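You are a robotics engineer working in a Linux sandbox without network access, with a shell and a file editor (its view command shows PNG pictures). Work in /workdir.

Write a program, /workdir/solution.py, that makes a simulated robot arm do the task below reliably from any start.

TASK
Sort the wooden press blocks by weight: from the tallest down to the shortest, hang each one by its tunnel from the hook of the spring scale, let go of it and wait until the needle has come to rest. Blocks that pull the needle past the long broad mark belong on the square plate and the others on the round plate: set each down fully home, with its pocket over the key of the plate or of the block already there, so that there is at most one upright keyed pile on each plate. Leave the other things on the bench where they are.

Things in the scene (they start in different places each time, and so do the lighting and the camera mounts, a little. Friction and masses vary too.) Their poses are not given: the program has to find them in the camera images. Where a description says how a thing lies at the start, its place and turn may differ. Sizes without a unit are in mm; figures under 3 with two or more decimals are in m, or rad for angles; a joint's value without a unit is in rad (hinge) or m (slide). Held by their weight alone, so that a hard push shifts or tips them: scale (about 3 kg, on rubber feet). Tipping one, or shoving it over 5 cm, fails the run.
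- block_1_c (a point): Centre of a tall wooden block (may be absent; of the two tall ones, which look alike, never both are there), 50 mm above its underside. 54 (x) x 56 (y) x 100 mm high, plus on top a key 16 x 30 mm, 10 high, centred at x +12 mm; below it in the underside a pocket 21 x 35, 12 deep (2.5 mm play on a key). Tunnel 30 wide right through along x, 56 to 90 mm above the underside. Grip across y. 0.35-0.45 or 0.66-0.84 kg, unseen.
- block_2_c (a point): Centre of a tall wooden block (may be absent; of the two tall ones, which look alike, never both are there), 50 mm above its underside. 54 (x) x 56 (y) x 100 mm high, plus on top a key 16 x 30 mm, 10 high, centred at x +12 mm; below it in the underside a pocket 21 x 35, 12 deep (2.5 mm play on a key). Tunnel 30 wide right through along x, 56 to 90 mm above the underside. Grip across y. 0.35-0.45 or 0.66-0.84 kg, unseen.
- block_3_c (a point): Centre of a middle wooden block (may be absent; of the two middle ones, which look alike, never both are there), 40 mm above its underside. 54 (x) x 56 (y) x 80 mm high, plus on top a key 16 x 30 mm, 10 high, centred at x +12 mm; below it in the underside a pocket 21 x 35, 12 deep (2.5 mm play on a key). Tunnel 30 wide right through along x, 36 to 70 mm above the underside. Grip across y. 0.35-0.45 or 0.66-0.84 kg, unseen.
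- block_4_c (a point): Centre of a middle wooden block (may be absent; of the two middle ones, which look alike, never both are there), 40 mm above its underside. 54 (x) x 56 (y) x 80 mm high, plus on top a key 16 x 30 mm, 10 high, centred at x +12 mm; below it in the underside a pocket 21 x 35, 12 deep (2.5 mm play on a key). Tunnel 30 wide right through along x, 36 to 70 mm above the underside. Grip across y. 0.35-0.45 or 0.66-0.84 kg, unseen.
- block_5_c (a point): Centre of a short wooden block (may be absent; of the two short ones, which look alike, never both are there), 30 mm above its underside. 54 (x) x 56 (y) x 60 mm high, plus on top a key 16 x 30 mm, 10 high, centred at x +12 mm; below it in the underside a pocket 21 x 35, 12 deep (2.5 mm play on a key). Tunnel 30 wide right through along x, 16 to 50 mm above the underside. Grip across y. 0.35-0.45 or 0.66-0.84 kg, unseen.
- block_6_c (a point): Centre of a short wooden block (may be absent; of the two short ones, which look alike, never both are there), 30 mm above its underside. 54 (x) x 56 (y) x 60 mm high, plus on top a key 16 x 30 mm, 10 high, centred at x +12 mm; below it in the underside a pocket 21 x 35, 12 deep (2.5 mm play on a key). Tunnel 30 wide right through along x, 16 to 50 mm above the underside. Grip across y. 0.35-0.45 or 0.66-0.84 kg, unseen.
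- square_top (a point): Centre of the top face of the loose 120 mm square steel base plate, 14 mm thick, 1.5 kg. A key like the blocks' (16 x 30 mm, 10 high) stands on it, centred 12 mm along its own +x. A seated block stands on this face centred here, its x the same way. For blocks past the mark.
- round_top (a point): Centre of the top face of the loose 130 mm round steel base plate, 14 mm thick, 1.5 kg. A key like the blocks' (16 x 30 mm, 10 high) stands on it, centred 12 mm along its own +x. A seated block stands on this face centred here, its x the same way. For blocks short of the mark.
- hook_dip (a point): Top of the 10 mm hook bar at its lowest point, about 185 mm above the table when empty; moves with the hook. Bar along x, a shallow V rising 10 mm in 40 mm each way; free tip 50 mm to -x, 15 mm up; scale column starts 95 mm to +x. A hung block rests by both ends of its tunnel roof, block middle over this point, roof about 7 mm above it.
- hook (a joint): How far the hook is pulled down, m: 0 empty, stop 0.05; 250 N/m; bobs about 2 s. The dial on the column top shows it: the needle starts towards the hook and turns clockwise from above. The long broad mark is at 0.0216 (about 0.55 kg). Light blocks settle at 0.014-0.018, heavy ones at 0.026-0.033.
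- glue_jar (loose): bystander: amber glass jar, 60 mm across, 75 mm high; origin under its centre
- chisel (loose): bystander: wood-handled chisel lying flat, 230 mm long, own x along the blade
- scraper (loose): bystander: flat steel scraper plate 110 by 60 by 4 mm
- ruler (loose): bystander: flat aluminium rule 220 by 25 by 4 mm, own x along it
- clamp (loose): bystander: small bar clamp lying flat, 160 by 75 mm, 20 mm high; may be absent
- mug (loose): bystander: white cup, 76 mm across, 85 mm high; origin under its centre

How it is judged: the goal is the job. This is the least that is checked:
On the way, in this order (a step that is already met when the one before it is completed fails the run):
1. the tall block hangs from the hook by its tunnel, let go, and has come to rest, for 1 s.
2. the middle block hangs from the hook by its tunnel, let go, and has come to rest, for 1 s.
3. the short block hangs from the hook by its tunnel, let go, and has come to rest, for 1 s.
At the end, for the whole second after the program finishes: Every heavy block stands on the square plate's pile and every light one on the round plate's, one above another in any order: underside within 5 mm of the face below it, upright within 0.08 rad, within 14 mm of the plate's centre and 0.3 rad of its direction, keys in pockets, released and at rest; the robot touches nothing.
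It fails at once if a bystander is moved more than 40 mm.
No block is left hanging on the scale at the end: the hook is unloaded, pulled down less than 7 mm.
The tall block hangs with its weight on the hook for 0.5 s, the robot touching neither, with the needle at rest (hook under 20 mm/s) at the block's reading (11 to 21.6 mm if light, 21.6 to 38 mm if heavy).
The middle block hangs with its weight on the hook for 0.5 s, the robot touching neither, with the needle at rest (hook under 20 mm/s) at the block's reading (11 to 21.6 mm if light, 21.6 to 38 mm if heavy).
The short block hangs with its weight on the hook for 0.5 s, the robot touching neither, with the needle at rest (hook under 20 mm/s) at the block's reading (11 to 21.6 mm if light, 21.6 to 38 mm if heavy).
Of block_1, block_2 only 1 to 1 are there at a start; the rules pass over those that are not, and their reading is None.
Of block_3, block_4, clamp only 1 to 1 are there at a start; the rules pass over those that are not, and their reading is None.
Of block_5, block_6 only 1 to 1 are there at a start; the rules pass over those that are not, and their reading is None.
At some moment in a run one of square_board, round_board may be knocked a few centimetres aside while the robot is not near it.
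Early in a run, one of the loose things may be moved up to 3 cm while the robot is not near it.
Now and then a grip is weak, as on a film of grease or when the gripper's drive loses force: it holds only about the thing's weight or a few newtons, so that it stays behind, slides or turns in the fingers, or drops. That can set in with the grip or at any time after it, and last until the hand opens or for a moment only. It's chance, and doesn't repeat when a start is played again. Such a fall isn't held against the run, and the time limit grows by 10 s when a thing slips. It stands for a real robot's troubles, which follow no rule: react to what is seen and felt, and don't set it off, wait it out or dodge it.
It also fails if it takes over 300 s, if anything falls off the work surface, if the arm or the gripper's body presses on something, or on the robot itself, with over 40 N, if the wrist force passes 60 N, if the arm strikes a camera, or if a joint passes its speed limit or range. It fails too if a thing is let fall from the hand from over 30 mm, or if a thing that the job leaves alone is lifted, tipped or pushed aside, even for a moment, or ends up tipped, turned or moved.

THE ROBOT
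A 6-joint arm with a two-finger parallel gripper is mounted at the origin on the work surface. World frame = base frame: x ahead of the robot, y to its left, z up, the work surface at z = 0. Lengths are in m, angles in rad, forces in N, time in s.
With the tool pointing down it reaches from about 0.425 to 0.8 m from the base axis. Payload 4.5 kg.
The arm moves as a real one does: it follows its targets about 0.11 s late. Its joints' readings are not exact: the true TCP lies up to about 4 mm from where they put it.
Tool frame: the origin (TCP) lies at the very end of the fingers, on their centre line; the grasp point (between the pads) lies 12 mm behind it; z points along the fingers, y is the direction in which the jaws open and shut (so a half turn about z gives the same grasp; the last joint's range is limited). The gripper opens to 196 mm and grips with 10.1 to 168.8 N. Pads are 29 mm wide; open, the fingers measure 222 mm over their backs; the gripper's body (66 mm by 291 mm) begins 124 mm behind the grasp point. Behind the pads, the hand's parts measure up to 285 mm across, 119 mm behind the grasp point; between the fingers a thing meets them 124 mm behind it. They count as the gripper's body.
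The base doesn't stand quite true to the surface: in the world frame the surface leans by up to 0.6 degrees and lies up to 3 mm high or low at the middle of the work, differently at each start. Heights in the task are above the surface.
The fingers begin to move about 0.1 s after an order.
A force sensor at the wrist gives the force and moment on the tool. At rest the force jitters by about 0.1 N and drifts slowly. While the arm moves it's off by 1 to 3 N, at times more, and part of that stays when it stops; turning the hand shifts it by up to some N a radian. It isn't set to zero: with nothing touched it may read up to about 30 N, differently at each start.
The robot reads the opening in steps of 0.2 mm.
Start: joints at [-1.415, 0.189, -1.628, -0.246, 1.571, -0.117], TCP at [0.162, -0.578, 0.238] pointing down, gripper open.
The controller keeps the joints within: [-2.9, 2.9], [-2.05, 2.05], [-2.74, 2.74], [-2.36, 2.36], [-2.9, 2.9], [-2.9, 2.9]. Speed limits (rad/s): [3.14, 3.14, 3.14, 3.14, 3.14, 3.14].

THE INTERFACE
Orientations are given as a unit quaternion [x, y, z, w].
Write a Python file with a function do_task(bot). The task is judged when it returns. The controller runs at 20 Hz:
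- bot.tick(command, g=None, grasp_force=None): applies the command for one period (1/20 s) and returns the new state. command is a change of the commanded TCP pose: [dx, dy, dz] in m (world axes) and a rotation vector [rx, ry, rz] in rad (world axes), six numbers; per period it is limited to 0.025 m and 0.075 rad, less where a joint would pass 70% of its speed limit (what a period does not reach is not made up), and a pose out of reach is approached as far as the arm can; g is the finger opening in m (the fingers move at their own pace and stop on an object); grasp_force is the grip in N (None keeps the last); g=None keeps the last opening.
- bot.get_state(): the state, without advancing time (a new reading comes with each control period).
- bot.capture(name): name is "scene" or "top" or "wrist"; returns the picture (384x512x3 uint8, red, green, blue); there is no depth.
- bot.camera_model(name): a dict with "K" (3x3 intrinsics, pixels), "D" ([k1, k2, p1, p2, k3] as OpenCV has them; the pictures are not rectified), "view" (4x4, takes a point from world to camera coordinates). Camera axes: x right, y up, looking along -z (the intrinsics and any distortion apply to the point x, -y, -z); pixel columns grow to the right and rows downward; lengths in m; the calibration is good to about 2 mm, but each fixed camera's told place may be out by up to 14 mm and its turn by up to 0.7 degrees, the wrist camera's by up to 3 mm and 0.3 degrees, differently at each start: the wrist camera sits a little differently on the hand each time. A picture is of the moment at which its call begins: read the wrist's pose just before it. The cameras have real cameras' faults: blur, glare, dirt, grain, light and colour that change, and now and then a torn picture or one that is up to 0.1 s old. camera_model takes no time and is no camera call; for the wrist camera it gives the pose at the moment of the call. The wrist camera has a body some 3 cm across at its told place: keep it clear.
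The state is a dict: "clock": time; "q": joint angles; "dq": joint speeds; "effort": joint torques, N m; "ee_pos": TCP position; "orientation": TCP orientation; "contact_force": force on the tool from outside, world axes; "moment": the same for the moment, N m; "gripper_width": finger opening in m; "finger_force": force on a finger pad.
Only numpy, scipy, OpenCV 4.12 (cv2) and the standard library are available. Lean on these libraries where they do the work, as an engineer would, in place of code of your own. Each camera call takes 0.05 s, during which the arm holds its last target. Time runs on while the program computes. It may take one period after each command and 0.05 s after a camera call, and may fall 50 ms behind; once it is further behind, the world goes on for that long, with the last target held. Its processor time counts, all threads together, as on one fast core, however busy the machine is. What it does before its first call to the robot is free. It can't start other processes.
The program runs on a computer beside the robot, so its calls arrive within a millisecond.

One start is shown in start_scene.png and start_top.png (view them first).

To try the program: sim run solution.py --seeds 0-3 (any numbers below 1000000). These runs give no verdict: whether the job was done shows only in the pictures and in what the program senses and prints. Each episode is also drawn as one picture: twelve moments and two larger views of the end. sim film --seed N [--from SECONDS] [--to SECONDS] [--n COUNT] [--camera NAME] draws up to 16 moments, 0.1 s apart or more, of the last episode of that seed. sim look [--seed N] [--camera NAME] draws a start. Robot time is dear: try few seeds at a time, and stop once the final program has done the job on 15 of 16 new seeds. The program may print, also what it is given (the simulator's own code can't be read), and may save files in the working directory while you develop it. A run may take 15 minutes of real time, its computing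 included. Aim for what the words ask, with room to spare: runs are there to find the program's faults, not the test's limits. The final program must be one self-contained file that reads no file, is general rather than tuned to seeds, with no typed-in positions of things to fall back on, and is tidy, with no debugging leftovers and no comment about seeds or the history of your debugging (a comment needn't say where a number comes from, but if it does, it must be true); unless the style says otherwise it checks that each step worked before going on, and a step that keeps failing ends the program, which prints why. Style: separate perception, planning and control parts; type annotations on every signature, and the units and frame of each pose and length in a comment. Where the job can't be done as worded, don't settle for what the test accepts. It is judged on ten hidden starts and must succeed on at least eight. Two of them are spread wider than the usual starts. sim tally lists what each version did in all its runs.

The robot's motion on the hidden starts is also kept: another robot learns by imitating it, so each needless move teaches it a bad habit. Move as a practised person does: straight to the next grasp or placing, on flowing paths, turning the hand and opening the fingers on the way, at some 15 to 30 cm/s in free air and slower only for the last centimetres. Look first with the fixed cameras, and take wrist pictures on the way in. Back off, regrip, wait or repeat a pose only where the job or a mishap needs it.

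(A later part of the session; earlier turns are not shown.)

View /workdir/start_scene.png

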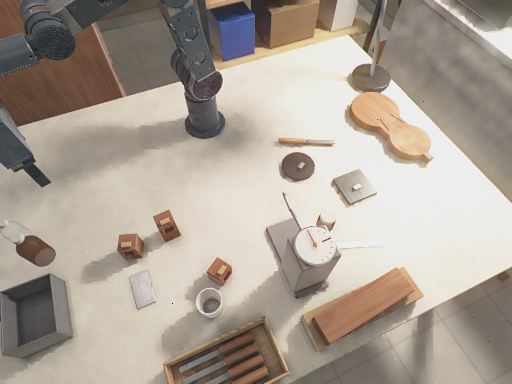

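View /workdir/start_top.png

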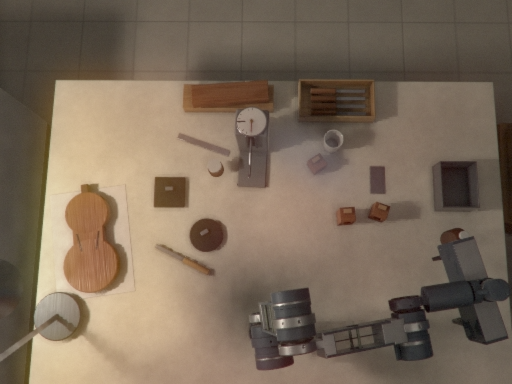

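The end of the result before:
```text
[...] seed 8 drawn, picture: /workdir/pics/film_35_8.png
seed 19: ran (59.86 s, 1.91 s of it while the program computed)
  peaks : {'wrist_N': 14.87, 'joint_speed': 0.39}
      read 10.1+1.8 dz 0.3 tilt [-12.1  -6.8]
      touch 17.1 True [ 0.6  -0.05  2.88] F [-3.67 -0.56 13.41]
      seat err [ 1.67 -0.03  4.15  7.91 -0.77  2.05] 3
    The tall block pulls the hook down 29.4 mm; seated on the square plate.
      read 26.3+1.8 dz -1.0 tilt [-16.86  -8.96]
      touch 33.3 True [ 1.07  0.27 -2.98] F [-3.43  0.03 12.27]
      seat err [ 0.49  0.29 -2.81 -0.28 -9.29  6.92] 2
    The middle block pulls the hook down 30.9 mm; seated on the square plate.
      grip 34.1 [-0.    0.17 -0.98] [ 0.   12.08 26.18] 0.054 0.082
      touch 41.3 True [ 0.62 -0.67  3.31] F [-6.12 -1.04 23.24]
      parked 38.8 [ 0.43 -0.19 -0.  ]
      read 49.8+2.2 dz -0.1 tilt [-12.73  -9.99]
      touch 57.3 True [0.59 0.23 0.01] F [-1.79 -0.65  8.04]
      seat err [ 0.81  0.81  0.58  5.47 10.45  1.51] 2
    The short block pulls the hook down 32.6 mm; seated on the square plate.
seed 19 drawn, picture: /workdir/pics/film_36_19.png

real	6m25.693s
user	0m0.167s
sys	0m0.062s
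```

```bash
cd /workdir; python3 dev/ev.py 1 10.4 16.5; python3 dev/tk.py 1 10.5 15.3 3
```

View /workdir/pics/a.png

View /workdir/pics/film_36_19.png

```text
11.18 tall   H v  0   -16.2    -0.4   62.7 y 0.001 t  168   -2 s0.59 sd 2.0 1.5 1.8 =>   -16.2    -0.4   62.7 y 0.001 0 20ms
11.33 tall   H v  0 MISS =>   -16.2    -0.4   62.7 y 0.001 0 6ms
11.58 tall   H v  0   -20.6    -1.2   64.0 y-0.002 t  185    8 s0.63 sd 1.5 1.2 1.6 =>   -19.0    -0.9   63.3 y 0.000 1 7ms
11.83 tall   H v  0   -18.6    -2.1   64.9 y-0.003 t  166   17 s0.57 sd 0.7 0.7 1.4 =>   -18.3    -1.8   64.1 y-0.001 1 4ms
12.08 tall   H v  0   -17.5    -1.1   65.1 y-0.004 t  157    8 s0.83 sd 2.2 1.6 1.7 =>   -18.3    -1.7   64.2 y-0.001 1 8ms
12.33 tall   H v  0   -17.3    -1.2   65.0 y-0.004 t  155    9 s0.83 sd 2.2 1.6 1.7 =>   -18.3    -1.7   64.2 y-0.002 1 4ms
12.58 tall   H v  0   -21.8    -2.4   63.2 y 0.002 t  199   19 s0.67 sd 1.5 1.2 1.6 =>   -18.7    -1.7   64.2 y-0.001 1 8ms
12.83 tall   H v  0   -25.7    -1.7   59.0 y-0.001 t  251   12 s0.64 sd 2.3 1.7 2.1 =>   -18.9    -1.7   63.9 y-0.001 1 20ms
12.83 round    v 93   466.4   137.6   -1.7 y-0.298 t    6   -2 s0.69 sd 0.9 0.8 1.8 =>   466.4   137.6   -1.7 y-0.298 0 28ms
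12.83 scale    v 93   487.3   -41.4    0.5 y 0.186 t    3    1 s0.66 sd 0.9 0.6 1.0 =>   487.3   -41.4    0.5 y 0.186 0 40ms
13.13 tall   H v  0   -25.9    -1.6   57.9 y 0.000 t  256    9 s0.64 sd 2.3 1.7 2.1 =>   -19.1    -1.6   63.6 y-0.001 1 19ms
13.13 round    v261   467.2   136.9   -1.9 y-0.294 t    8   -2 s0.71 sd 0.6 2.0 1.9 =>   466.9   137.6   -1.7 y-0.296 1 4ms
13.13 scale    v261   488.0   -42.6    0.5 y 0.184 t    7    2 s0.56 sd 0.8 1.9 1.1 =>   487.7   -41.5    0.5 y 0.185 1 8ms
13.43 tall   H v  0   -25.6    -1.1   59.4 y-0.000 t  251    5 s0.66 sd 2.3 1.7 2.0 =>   -21.8    -1.4   62.3 y-0.001 1 18ms
13.43 round    v244   467.2   137.2   -3.0 y-0.308 t    8   -2 s0.77 sd 0.9 1.7 2.1 =>   467.1   137.4   -2.0 y-0.300 1 8ms
13.43 scale    v244   486.4   -42.9    0.6 y 0.195 t    7    2 s0.52 sd 1.0 1.7 1.0 =>   487.3   -41.7    0.5 y 0.189 1 12ms
13.73 tall   H v  0   -21.5    -1.1   60.2 y-0.006 t  212    4 s0.65 sd 2.4 1.7 2.0 =>   -19.4    -1.6   63.1 y-0.002 1 20ms
13.73 round    v247   466.6   136.8   -2.2 y-0.307 t    8   -2 s0.88 sd 1.1 1.6 2.3 =>   467.0   137.2   -2.1 y-0.302 1 4ms
13.88 tall   H v  0   -25.3    -2.8   55.4 y-0.005 t  259   15 s0.64 sd 2.2 1.8 2.4 =>   -22.4    -1.5   61.2 y-0.002 1 20ms
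13.88 round    v121   466.6   137.3   -2.3 y-0.306 t    8   -2 s0.87 sd 0.8 0.9 2.4 =>   466.8   137.2   -2.2 y-0.302 1 8ms
14.03 tall   H v  0   -22.2    -1.2   60.1 y-0.006 t  219    6 s0.65 sd 2.4 1.7 2.0 =>   -22.9    -1.5   60.5 y-0.003 1 20ms
14.03 round    v 86   467.1   137.5   -3.3 y-0.309 t   10   -3 s0.88 sd 0.6 0.6 2.4 =>   467.0   137.4   -2.4 y-0.304 1 8ms
14.18 tall   H v  0   -22.9    -1.2   60.0 y-0.006 t  226    5 s0.64 sd 2.3 1.7 2.0 =>   -23.6    -1.6   59.8 y-0.003 1 20ms
14.18 round    v 93   467.3   137.5   -4.3 y-0.315 t   11   -3 s0.84 sd 0.6 0.6 2.4 =>   467.0   137.5   -2.7 y-0.305 1 8ms
15.33 tall   H v  0   -23.7    -1.1   59.9 y-0.004 t  233    4 s0.64 sd 2.3 1.7 2.0 =>   -24.1    -1.4   59.1 y-0.003 1 6ms
15.33 round    v  6 MISS =>   467.0   137.5   -2.7 y-0.305 0 4ms
15.48 tall   H v  0   -24.4    -1.1   59.5 y-0.003 t  240    4 s0.65 sd 2.3 1.7 2.0 =>   -23.9    -1.3   59.2 y-0.004 1 4ms
15.48 round    v 49 MISS =>   467.0   137.5   -2.7 y-0.305 0 0ms
15.63 tall   H v  0   -24.3    -1.0   59.6 y-0.005 t  239    3 s0.64 sd 2.3 1.7 2.0 =>   -23.7    -1.3   59.4 y-0.004 1 8ms
15.63 round    v 87 MISS =>   467.0   137.5   -2.7 y-0.305 0 24ms
16.13 tall   H v  0   -24.1    -0.8   59.9 y-0.007 t  236    2 s0.65 sd 2.3 1.7 2.0 =>   -23.5    -1.2   59.5 y-0.005 1 4ms
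16.13 round    v  2   469.4   137.7   -3.2 y-0.316 t   12   -2 s0.68 sd 0.6 0.6 2.2 =>   469.4   137.7   -3.2 y-0.316 0 24ms
16.18 tall   H v  0   -24.2    -0.8   59.9 y-0.006 t  237    2 s0.66 sd 2.3 1.7 2.0 =>   -23.9    -1.2   59.5 y-0.005 1 7ms
16.18 round    v  2   469.3   137.6   -3.8 y-0.312 t   15   -2 s0.69 sd 0.6 0.6 2.2 =>   469.3   137.6   -3.5 y-0.314 1 8ms
10.63  487.5  -40.5  152.2 v  7 F  -0.1   1.7  -0.6 w86.6 f0
10.78  489.2  -40.3  152.0 v 16 F   1.0   3.1  -0.2 w84.1 f0
10.93  490.5  -40.1  152.1 v  4 F   1.1   2.3   0.0 w79.2 f0
11.08  490.5  -40.2  152.2 v  2 F   0.7   2.5   0.4 w55.8 f40
11.28  490.5  -40.2  152.2 v  0 F   1.0   2.6  -0.1 w55.8 f40
11.48  489.9  -40.1  154.2 v 32 F   1.9   2.4  -3.2 w55.8 f40
11.68  487.3  -41.1  169.4 v 83 F   1.9   1.4  -3.5 w55.8 f40
11.83  476.9  -43.5  175.8 v 96 F   2.1   2.0  -2.3 w55.8 f40
12.03  457.4  -46.9  178.7 v109 F   1.2   1.8  -4.1 w55.8 f40
12.23  437.8  -50.5  182.0 v 93 F   0.7   3.4  -3.6 w55.8 f40
12.43  417.8  -54.1  184.9 v 99 F   1.5   1.8  -4.1 w55.8 f40
12.58  403.1  -56.9  186.1 v105 F   2.0   3.2  -4.4 w55.8 f40
12.78  383.9  -60.3  187.7 v103 F  -0.6   0.5  -3.5 w55.8 f40
12.98  369.8  -47.2  187.9 v150 F   1.5  -4.0  -2.8 w55.8 f40
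13.13  363.7  -11.6  186.5 v261 F   1.7   1.5  -2.1 w55.8 f40
13.33  362.2   36.7  184.9 v249 F  -0.4   3.2  -4.4 w55.8 f40
13.53  381.6   81.0  183.3 v241 F  -1.7   0.4  -4.2 w55.8 f40
13.68  400.8  112.2  182.1 v257 F   2.2   0.3  -4.5 w55.8 f40
13.88  421.8  144.2  177.6 v121 F   1.3   2.3  -1.8 w55.8 f40
14.13  429.1  148.7  156.3 v104 F  -0.1   1.2  -3.9 w55.8 f40
14.33  432.9  147.9  137.0 v 92 F  -0.3   1.6  -2.5 w55.8 f40
14.48  436.7  146.5  122.0 v 99 F  -1.2   2.7  -5.7 w55.8 f40
14.63  443.9  144.1  112.1 v 80 F   0.1   2.6  -4.1 w55.8 f40
14.78  454.0  140.1  106.1 v 87 F   0.8   0.8  -4.4 w55.8 f40
14.93  465.3  136.8  101.1 v 83 F   0.2   1.2  -4.1 w55.8 f40
15.08  473.6  134.2   96.3 v 53 F   1.6   0.8  -3.7 w55.8 f40
15.23  477.3  133.9   94.5 v 23 F  -3.8   1.4  10.6 w55.8 f40
```

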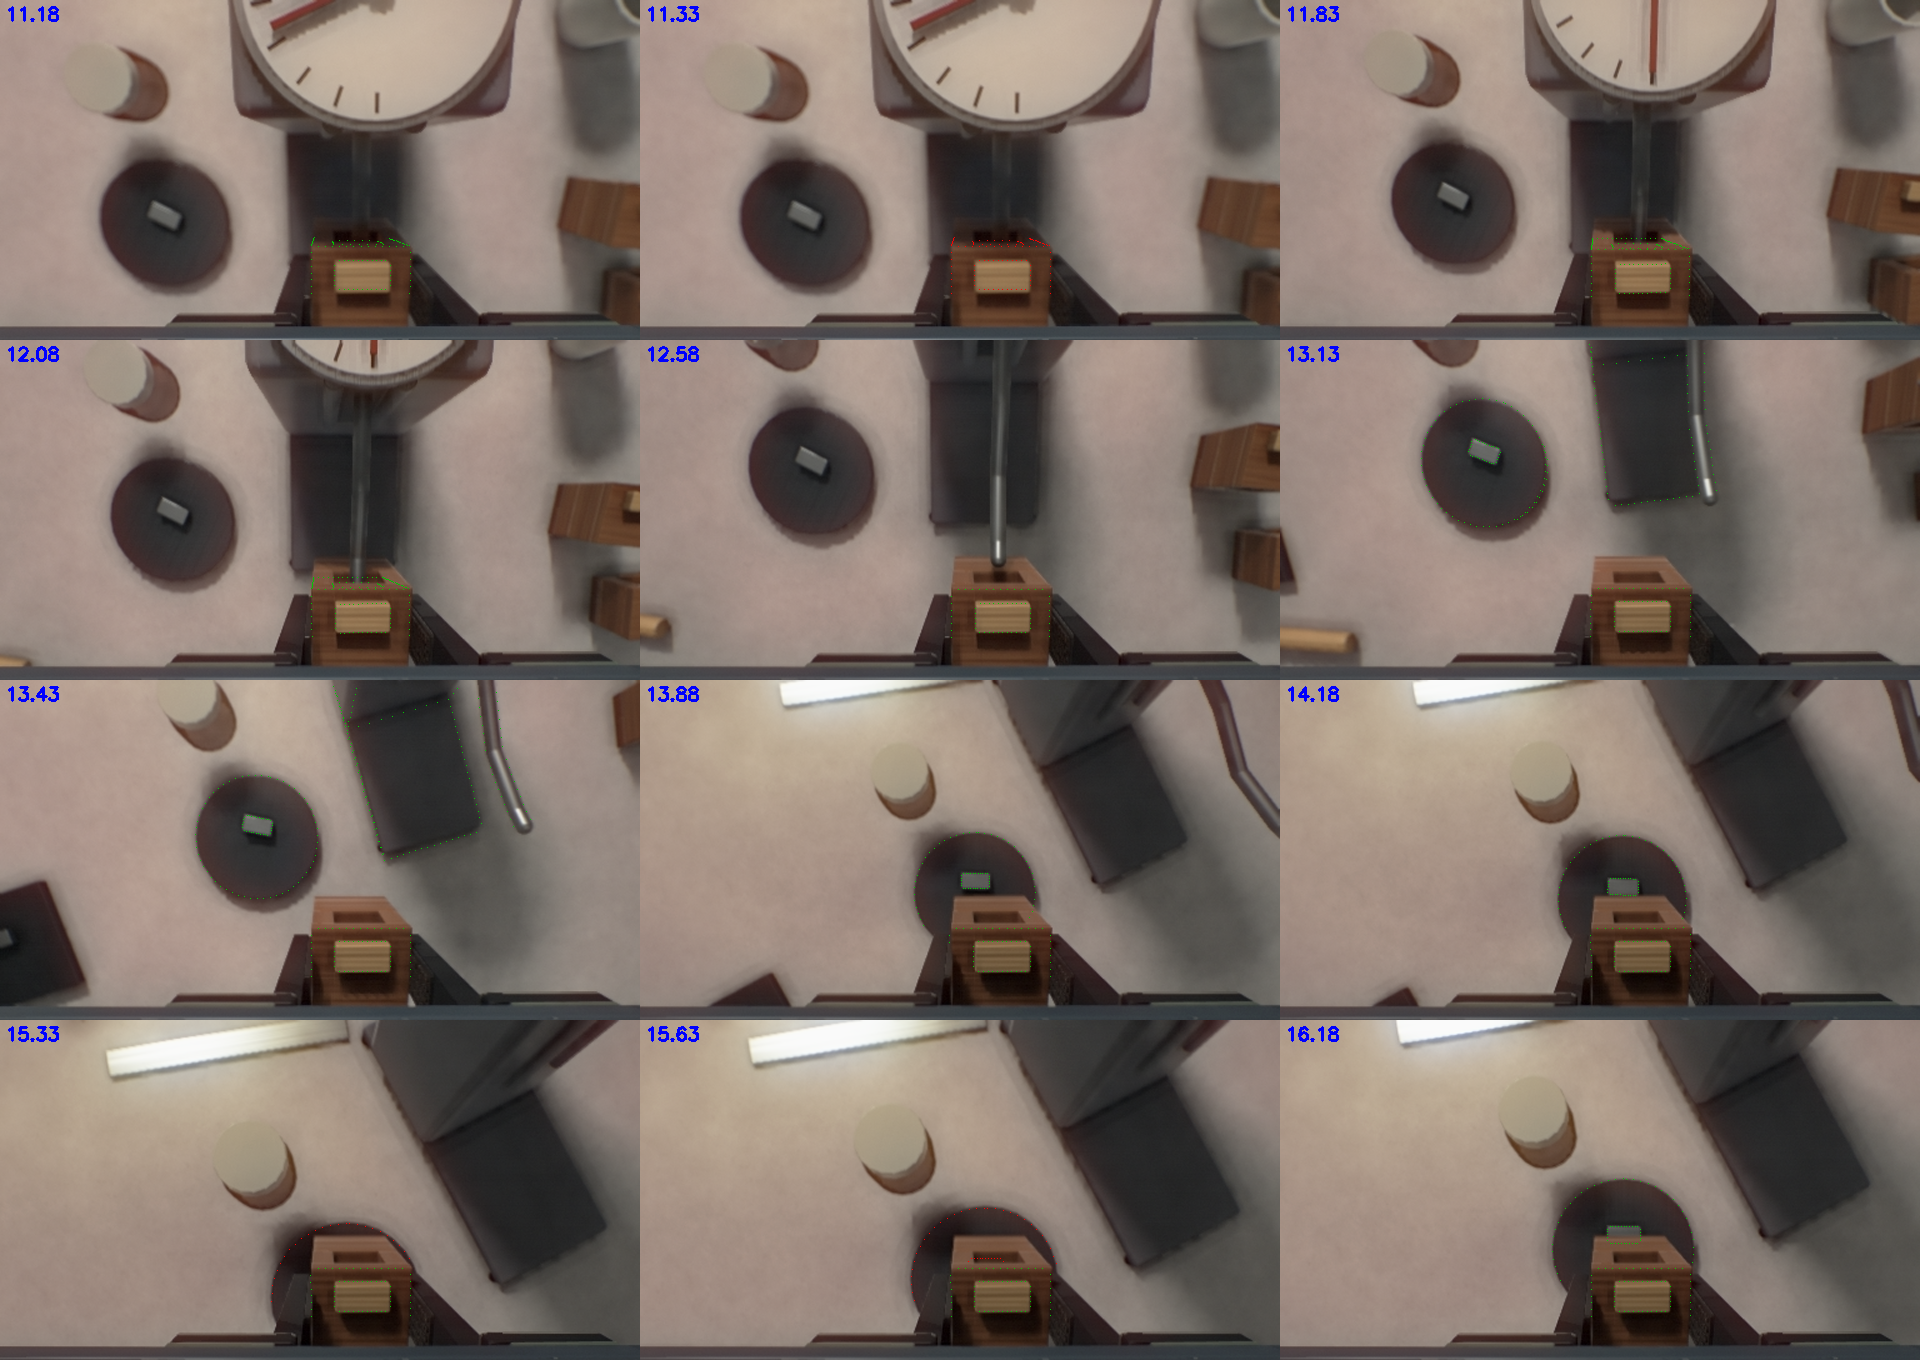

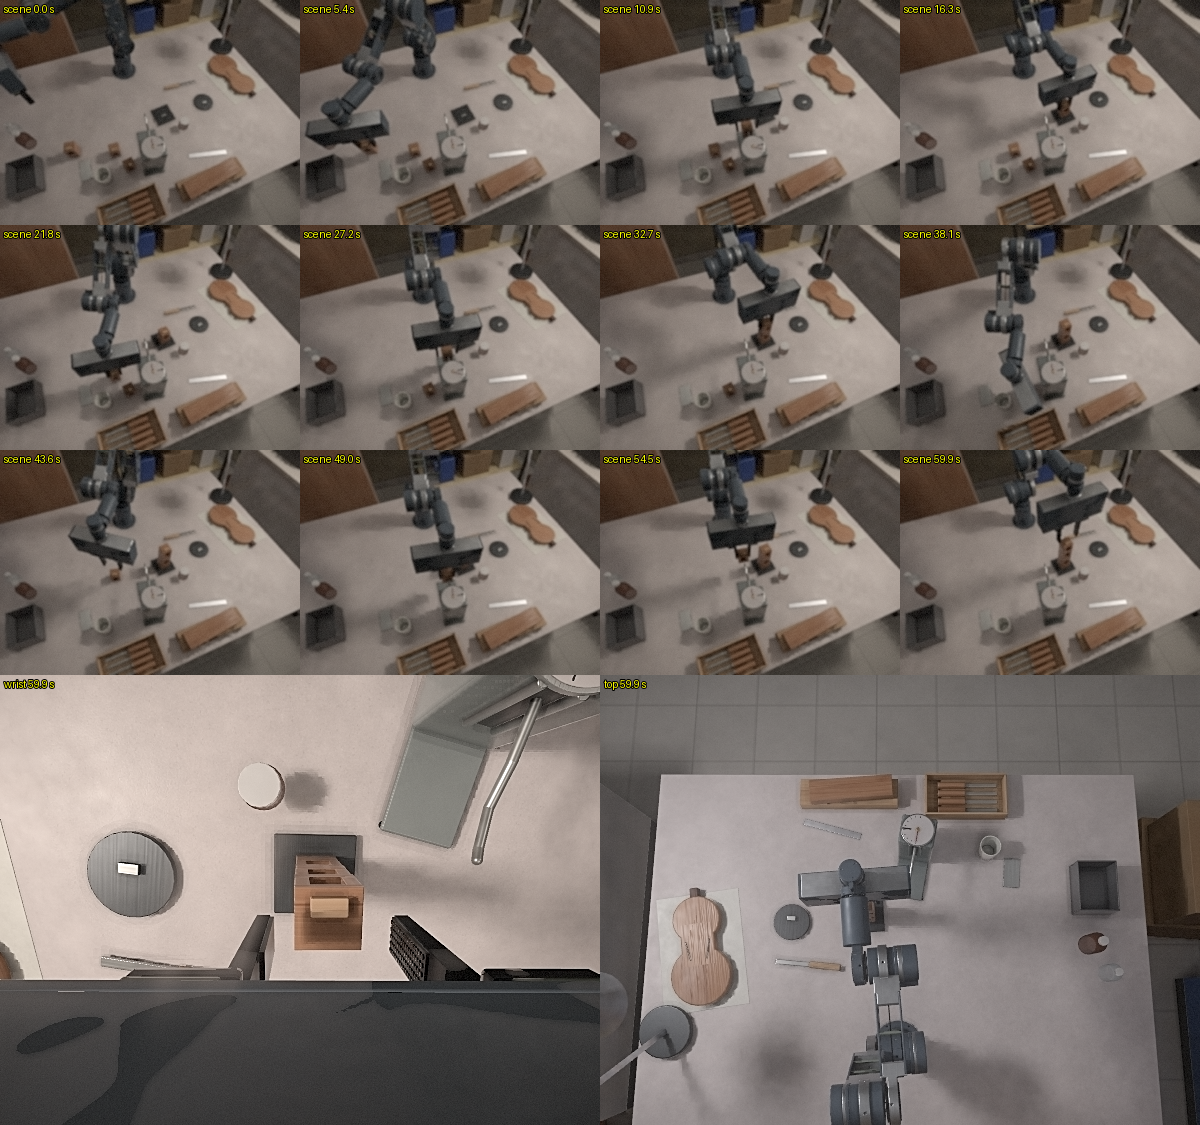

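```bash
cd /workdir; PYTHONPATH=dev python3 - <<'E'
from ed import sub
sub('src/b_match.py','''    expected: float  # how many samples a full score takes; more than there are if much of the shape is hidden
''','''    weights: Array  # 0 to 1, less for a foreshortened edge or face
    expected: float  # the weight that a full score takes; more than there is if much of the shape is hidden
''','''lies on edges in the picture
''','''lies on edges in the picture
    evidence: float = 0.0  # grows with the length of outline that is found and falls with what is missed
''',
'''    facing = np.einsum("nfk,nk->nf", shape.edges["faces"], sight) > 0.06
''','''    slant = np.einsum("nfk,nk->nf", shape.edges["faces"], sight)
    facing = slant > 0.06
''',
('    local = edges["point"]','    points = transform(pose, np.stack'),'''    sideways = np.cross(edges["tangent"], sight[front])
    local = edges["point"] + edges["radius"][:, None] * unit(sideways)
    weights = np.minimum(1.5 * np.linalg.norm(sideways, axis=1), 1) * np.minimum(slant[front].max(1) / 0.15, 1) ** 2
''',
('    return Outline(','\n\n\ndef edge_field'),'''    expected = max(weights[keep].sum(), min(0.7 * weights.sum(), 70))
    return Outline(points[0, keep], pixels[keep], normals[keep], looks[keep], weights[keep], expected)''',
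'if len(seen.points) > 0.5 * seen.expected]','if seen.weights.sum() > 0.5 * seen.expected]',
'''    found = []
    for guess, seen in outlines:''','''    found, expected = [], max(seen.expected for _, seen in outlines)
    for guess, seen in outlines:''',
'''(looks == BRIGHT))].astype(np.float32)''','''(looks == BRIGHT))] * seen.weights[:, None]''',
'weights[:, :, None]).sum(0) / seen.expected','weights[:, :, None].astype(np.float32)).sum(0) / expected',
('    score = (sureness','\n\n\ndef locate'),'''    found = float(seen.weights @ (sureness * np.exp(-0.5 * ((offsets - jacobian @ step) / 0.6) ** 2)))
    return Match(pose, np.linalg.inv(information)[:6, :6], found / seen.expected, found - 0.35 * seen.weights.sum())''',
('def locate','def turned'),'''def locate(view: View, shape: Shape, guesses: Sequence[Pose], reach: float, freedom: Array, screens: Boxes) -> Match:
    """The best fit of a shape within reach (m) of any of the guesses (the view's frame)."""
    rough = search(view, shape, guesses, reach, screens)
    return refine(view, shape, rough[0][1], freedom, screens) if rough else Match(guesses[0], np.diag(freedom ** 2), 0.0)


''')
sub('src/d_world.py','''        self.pose, self.freedom = pose, freedom
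''','''        self.pose = self.anchor = pose
        self.freedom = freedom
''',('        match = locate(view, self.shape, [self.pose]','        if match.score < (SEEN'),'''        gripped = self.freedom is GRIPPED
        match = locate(view, self.shape, [self.anchor if gripped else self.pose], 0.008, self.freedom, screens)
        if match.score < 0.78 * max((other.match.score for other in self.sightings), default=0.9):
            if gripped:
                guesses = [make_pose(turn=k * 0.08 * Y) @ self.anchor for k in range(-3, 4)]
            else:
                guesses = turned(self.pose, [0] if self.freedom is ROUND else np.arange(-3, 4) * 0.3 * self.freedom[5])
            wider = locate(view, self.shape, guesses, reach, self.freedom, screens)
            match = wider if wider.evidence > match.evidence + 6 else match
''')
sub('src/a_geometry.py','''    span = ((-0.06, -0.06, 0), (0.06, 0.06, PLATE_HEIGHT))
''','''    half = 0.06 - RIM_INSET
    span = ((-half, -half, 0), (half, half, PLATE_HEIGHT))
''','''    rims = [ring_edge(PLATE_HEIGHT * Z, 0.065, Z, DARK, 0.007), ring_edge((0, 0, 0), 0.065, -Z, DARK, 0.007)]
    return keyed_shape(rims, cylinder_boxes(0.064,''','''    radius = 0.065 - RIM_INSET
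    rims = [ring_edge(PLATE_HEIGHT * Z, radius, Z, DARK, 0.007), ring_edge((0, 0, 0), radius, -Z, DARK, 0.007)]
    return keyed_shape(rims, cylinder_boxes(0.98 * radius,''','HOOK_HEIGHT =',"RIM_INSET = 0.0003  # m by which a plate's rim shows inside its nominal size\nHOOK_HEIGHT =")
sub('src/g_task.py','''                self.let_go()
                self.rise()
                return
''','''                self.let_go()
                felt = self.block.pose
                self.rise()
                if not self.is_seated():
                    raise Lost("the block did not stay seated")
                self.block.reset(felt)
                return
''','''        if not self.is_seated():
            raise Lost("the block did not stay seated")

''','\n')
E
cat > dev/t_held.py <<'E'
exec(open('/workdir/dev/common.py').read())
def one(seed):
    t,shots,ev=load(seed);T=None;o=''
    segs=[];last=-9
    for e in ev:
        if not e['held']: continue
        if e['shot']>last+1: segs.append([])
        last=e['shot'];segs[-1].append(e)
    for sg in segs:
        T=Thing(SH[sg[0]['name']],sg[0]['guess'],GRIPPED);R=[];miss=0
        for e in sg[:30]:
            m=T.track(evview(seed,shots,e),np.zeros(3),.02,Boxes(*e['screens']))
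            if m: R.append(np.r_[difference(m.pose,T.anchor)*1e3,m.score,m.evidence])
            else: miss+=1
        R=np.array(R);o+=f"{seed} {sg[0]['name']:6} n{len(R)} miss{miss} fin {(difference(T.pose,T.anchor)*1e3).round(1)} ptp {np.ptp(R[:,:6],axis=0).round(1)} s {R[:,6].min():.2f} {np.median(R[:,6]):.2f} ev {np.median(R[:,7]):.0f}\n"
    return o
from multiprocessing import Pool
print(''.join(Pool(4).map(one,sys.argv[1:])))
E
python3 dev/t_held.py 1 3 8 19
cat > dev/t_survey.py <<'E'
exec(open('/workdir/dev/common.py').read())
class Fake:
    def __init__(s,d): s.d=d;s.k=0
    def get_state(s): return s.d['s']
    def camera_model(s,n): return s.d[n][0]
    def capture(s,n): s.k+=1;return s.d[n][1][s.k%3]
def one(i):
    d=pickle.load(open(f'data/p0_{i}.pkl','rb'));t=time.process_time()
    try: j=Job(Fake(d))
    except Failure as f: return f'{i} FAIL {f}',np.zeros((480,640,3),np.uint8)
    b=j.bench;t=time.process_time()-t
    tot=sorted((sum(x.height_scores[n] for n,x in zip(b.blocks,p)) for p in itertools.permutations(b.blocks.values())),reverse=True)
    o=f'{i} t{t:.1f} sc {[round(float(m.score),2) for m in b.scale_as_told.values()]} margin {tot[0]-tot[1]:.2f} '+' '.join('%.2f'%x.height_scores[n] for n,x in b.blocks.items())+' mug '+str([x.pose[:2,3] for x in b.bystanders])
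    im=draw(j.eyes.corrected('scene',b.first_views['scene']),[(x.shape,x.pose) for x in b.things()],2)[200:680,160:800].copy();cv2.putText(im,str(i),(5,25),0,.8,(255,0,0),2)
    for n,x in b.blocks.items():
        j.block=x;t=time.process_time()
        try: g=j.plan_grip(j.to_hook);j.grip=g;o+=f' | {np.arccos(-g.hand[2,2]):.2f} {g.opening*1e3:.0f}'+('' if j.fits(j.to_hook(g.hand)) else f' PARK {time.process_time()-t:.1f}s')
        except Failure as f: o+=' | '+str(f)
        x.pose=make_pose((5,5,0))
    return o,im
from multiprocessing import Pool
r=Pool(4).map(one,range(int(sys.argv[1]),int(sys.argv[2])))
for o,_ in r: print(o)
ims=[x[1] for x in r]
for a in range(0,len(ims)-11,12): cv2.imwrite(f'pics/s{a}.png',np.vstack([np.hstack(ims[a+k*3:a+k*3+3]) for k in range(4)]))
E
python3 dev/t_survey.py 0 24
```

```text
1 tall   n14 miss0 fin [  0.5   0.3   0.2  -2.8 -17.7 -15. ] ptp [ 1.8  1.3  2.4  9.7 23.2 24.7] s 0.62 0.69 ev 35
1 tall   n30 miss0 fin [-0.1 -0.   1.4 -3.   1.9 -7.6] ptp [ 2.   1.   2.9  8.5 21.  23.2] s 0.59 0.79 ev 45
3 tall   n16 miss0 fin [ 0.1 -0.5  1.4  6.1  7.8  0.1] ptp [ 0.9  1.   2.1 10.  18.1 14.6] s 0.65 0.78 ev 45
3 tall   n18 miss0 fin [ 0.9 -0.6 -1.4  5.2  1.3 -8.3] ptp [ 0.8  1.   3.8  9.6  7.6 10.9] s 0.64 0.78 ev 45
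3 middle n16 miss0 fin [-0.   0.2  1.7 -3.5  6.8 -8.6] ptp [ 0.8  0.9  1.4 12.6  4.1 11. ] s 0.72 0.79 ev 44
3 middle n15 miss0 fin [ 0.2 -0.5 -0.3  4.1 -2.2  0.6] ptp [ 0.9  1.1  3.2 10.6  7.  14.8] s 0.71 0.80 ev 45
3 short  n14 miss0 fin [-0.1 -0.2  1.3  1.3  6.9 -3. ] ptp [ 0.5  0.5  3.3 10.2 15.6  7.7] s 0.64 0.80 ev 44
3 short  n12 miss0 fin [ 0.3 -0.2  0.3 -0.   4.1 -2.7] ptp [0.5 0.6 2.  7.2 4.4 6.8] s 0.68 0.80 ev 44
8 tall   n15 miss0 fin [ 0.2  0.7  1.5 -9.8  2.6 -4.2] ptp [ 1.6  1.3  3.5  5.3 15.6 10. ] s 0.81 0.85 ev 31
8 tall   n17 miss0 fin [ -2.7  -0.3   2.2  -2.3 -32.    4.5] ptp [ 1.4  3.8  3.4 45.9 15.9 14.7] s 0.64 0.77 ev 43
8 short  n16 miss0 fin [ 0.   0.1  3.  -5.8 -9.  -3.6] ptp [ 1.5  0.7  4.9 16.6 26.1 10.3] s 0.58 0.80 ev 44
8 short  n14 miss0 fin [ 0.5 -0.4 -0.8  2.8 -1.7  8.7] ptp [ 0.8  0.9  3.9 16.3  9.5  9.5] s 0.64 0.80 ev 44
19 tall   n17 miss0 fin [ 0.1 -0.2  0.3  1.1  4.3  2.8] ptp [ 1.8  0.6  2.5  6.8 24.2 11.3] s 0.65 0.80 ev 47
19 tall   n14 miss0 fin [ 1.1 -0.6 -0.5  2.4  7.3 -1. ] ptp [ 1.1  1.   2.2  7.6 13.  15.9] s 0.63 0.77 ev 44
19 middle n15 miss0 fin [-0.8  0.3  2.  -0.8  8.5 -1.4] ptp [ 0.6  1.   3.   8.2 11.9 14.9] s 0.59 0.78 ev 43
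19 middle n11 miss0 fin [ 0.4 -0.  -0.2  1.   3.9 -0.3] ptp [ 0.5  1.3  4.3 11.  13.9  7.6] s 0.60 0.79 ev 45
19 short  n8 miss0 fin [-1.4  0.  -0.4  4.5 -5.8  5.5] ptp [ 1.9  0.6  2.4  7.  39.5  3.8] s 0.52 0.72 ev 28
19 short  n14 miss0 fin [-0.5  0.   1.2  2.   8.3  2.1] ptp [ 0.7  0.8  2.2  9.7 17.6 14.7] s 0.55 0.81 ev 45
19 short  n13 miss0 fin [ 0.7 -0.1 -0.2  2.7  7.6  0.8] ptp [ 0.5  0.8  4.3  9.2 20.  12.9] s 0.62 0.82 ev 46

0 t1.6 sc [0.63, 0.66] margin 0.26 0.84 0.77 mug [] | 0.00 84 | 0.00 84
1 t1.4 sc [0.75, 0.71] margin 0.09 0.80 0.81 0.78 mug [] | 0.00 84 | 0.00 84 | 0.00 84
2 t1.4 sc [0.7, 0.7] margin 0.15 0.83 0.82 0.80 mug [] | 0.00 84 | 0.00 84 | 0.00 84
3 t1.3 sc [0.67, 0.67] margin 0.13 0.83 0.83 0.83 mug [] | 0.00 84 | 0.00 84 | 0.00 84
4 t1.4 sc [0.6, 0.63] margin 0.18 0.82 0.84 0.85 mug [] | 0.00 84 | 0.00 84 | 0.00 84
5 t1.3 sc [0.73, 0.71] margin 0.07 0.81 0.71 0.86 mug [] | 0.35 84 | 0.00 84 | 0.17 82 PARK 0.2s
6 t1.3 sc [0.5, 0.63] margin 0.16 0.86 0.87 0.84 mug [array([ 0.7425, -0.2956])] | 0.00 82 PARK 0.2s | 0.00 84 | 0.00 84
7 t1.2 sc [0.65, 0.66] margin 0.22 0.86 0.82 mug [] | 0.00 84 | 0.00 84
8 t1.4 sc [0.59, 0.69] margin 0.20 0.81 0.81 mug [array([ 0.6901, -0.2065])] | 0.35 84 | 0.00 84
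9 t1.5 sc [0.77, 0.6] margin 0.08 0.82 0.79 0.82 mug [array([ 0.7499, -0.2179])] | 0.00 84 | 0.00 84 | 0.00 84
10 t1.3 sc [0.72, 0.73] margin 0.21 0.81 0.82 mug [] | 0.00 84 | 0.00 84
11 t1.5 sc [0.67, 0.72] margin 0.25 0.82 0.80 mug [] | 0.00 84 | 0.00 84
12 t1.5 sc [0.67, 0.58] margin 0.12 0.82 0.79 0.78 mug [array([ 0.7197, -0.2308])] | 0.00 70 | 0.00 84 | 0.00 84
13 t1.6 sc [0.7, 0.69] margin 0.10 0.85 0.79 0.82 mug [] | 0.00 84 | 0.00 84 | 0.00 84
14 t1.5 sc [0.72, 0.69] margin 0.12 0.84 0.77 0.80 mug [] | 0.00 70 | 0.00 84 | 0.00 84
15 t1.6 sc [0.71, 0.71] margin 0.11 0.76 0.82 0.82 mug [] | 0.00 84 | 0.00 84 | 0.00 84
16 t1.4 sc [0.74, 0.66] margin 0.11 0.78 0.78 0.75 mug [] | 0.00 84 | 0.00 84 | 0.00 84
17 t1.4 sc [0.68, 0.68] margin 0.11 0.83 0.84 0.79 mug [array([ 0.7263, -0.1948])] | 0.17 84 | 0.00 84 | 0.00 84
18 t1.5 sc [0.68, 0.7] margin 0.08 0.80 0.77 0.80 mug [array([ 0.701 , -0.2363])] | 0.00 82 PARK 0.2s | 0.00 84 | 0.35 84
19 t1.4 sc [0.74, 0.67] margin 0.10 0.80 0.84 0.80 mug [array([ 0.6956, -0.3169])] | 0.00 84 | 0.00 84 | 0.17 82 PARK 0.2s
20 t1.4 sc [0.63, 0.68] margin 0.16 0.83 0.82 0.82 mug [] | 0.00 84 | 0.00 84 | 0.00 84
21 t1.3 sc [0.49, 0.66] margin 0.23 0.88 0.83 mug [] | 0.00 84 | 0.00 84
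22 t1.4 sc [0.54, 0.64] margin 0.10 0.87 0.79 0.83 mug [] | 0.00 84 | 0.00 84 | 0.00 84
23 t1.5 sc [0.61, 0.67] margin 0.14 0.88 0.84 0.75 mug [] | 0.00 84 | 0.00 84 | 0.00 84
```

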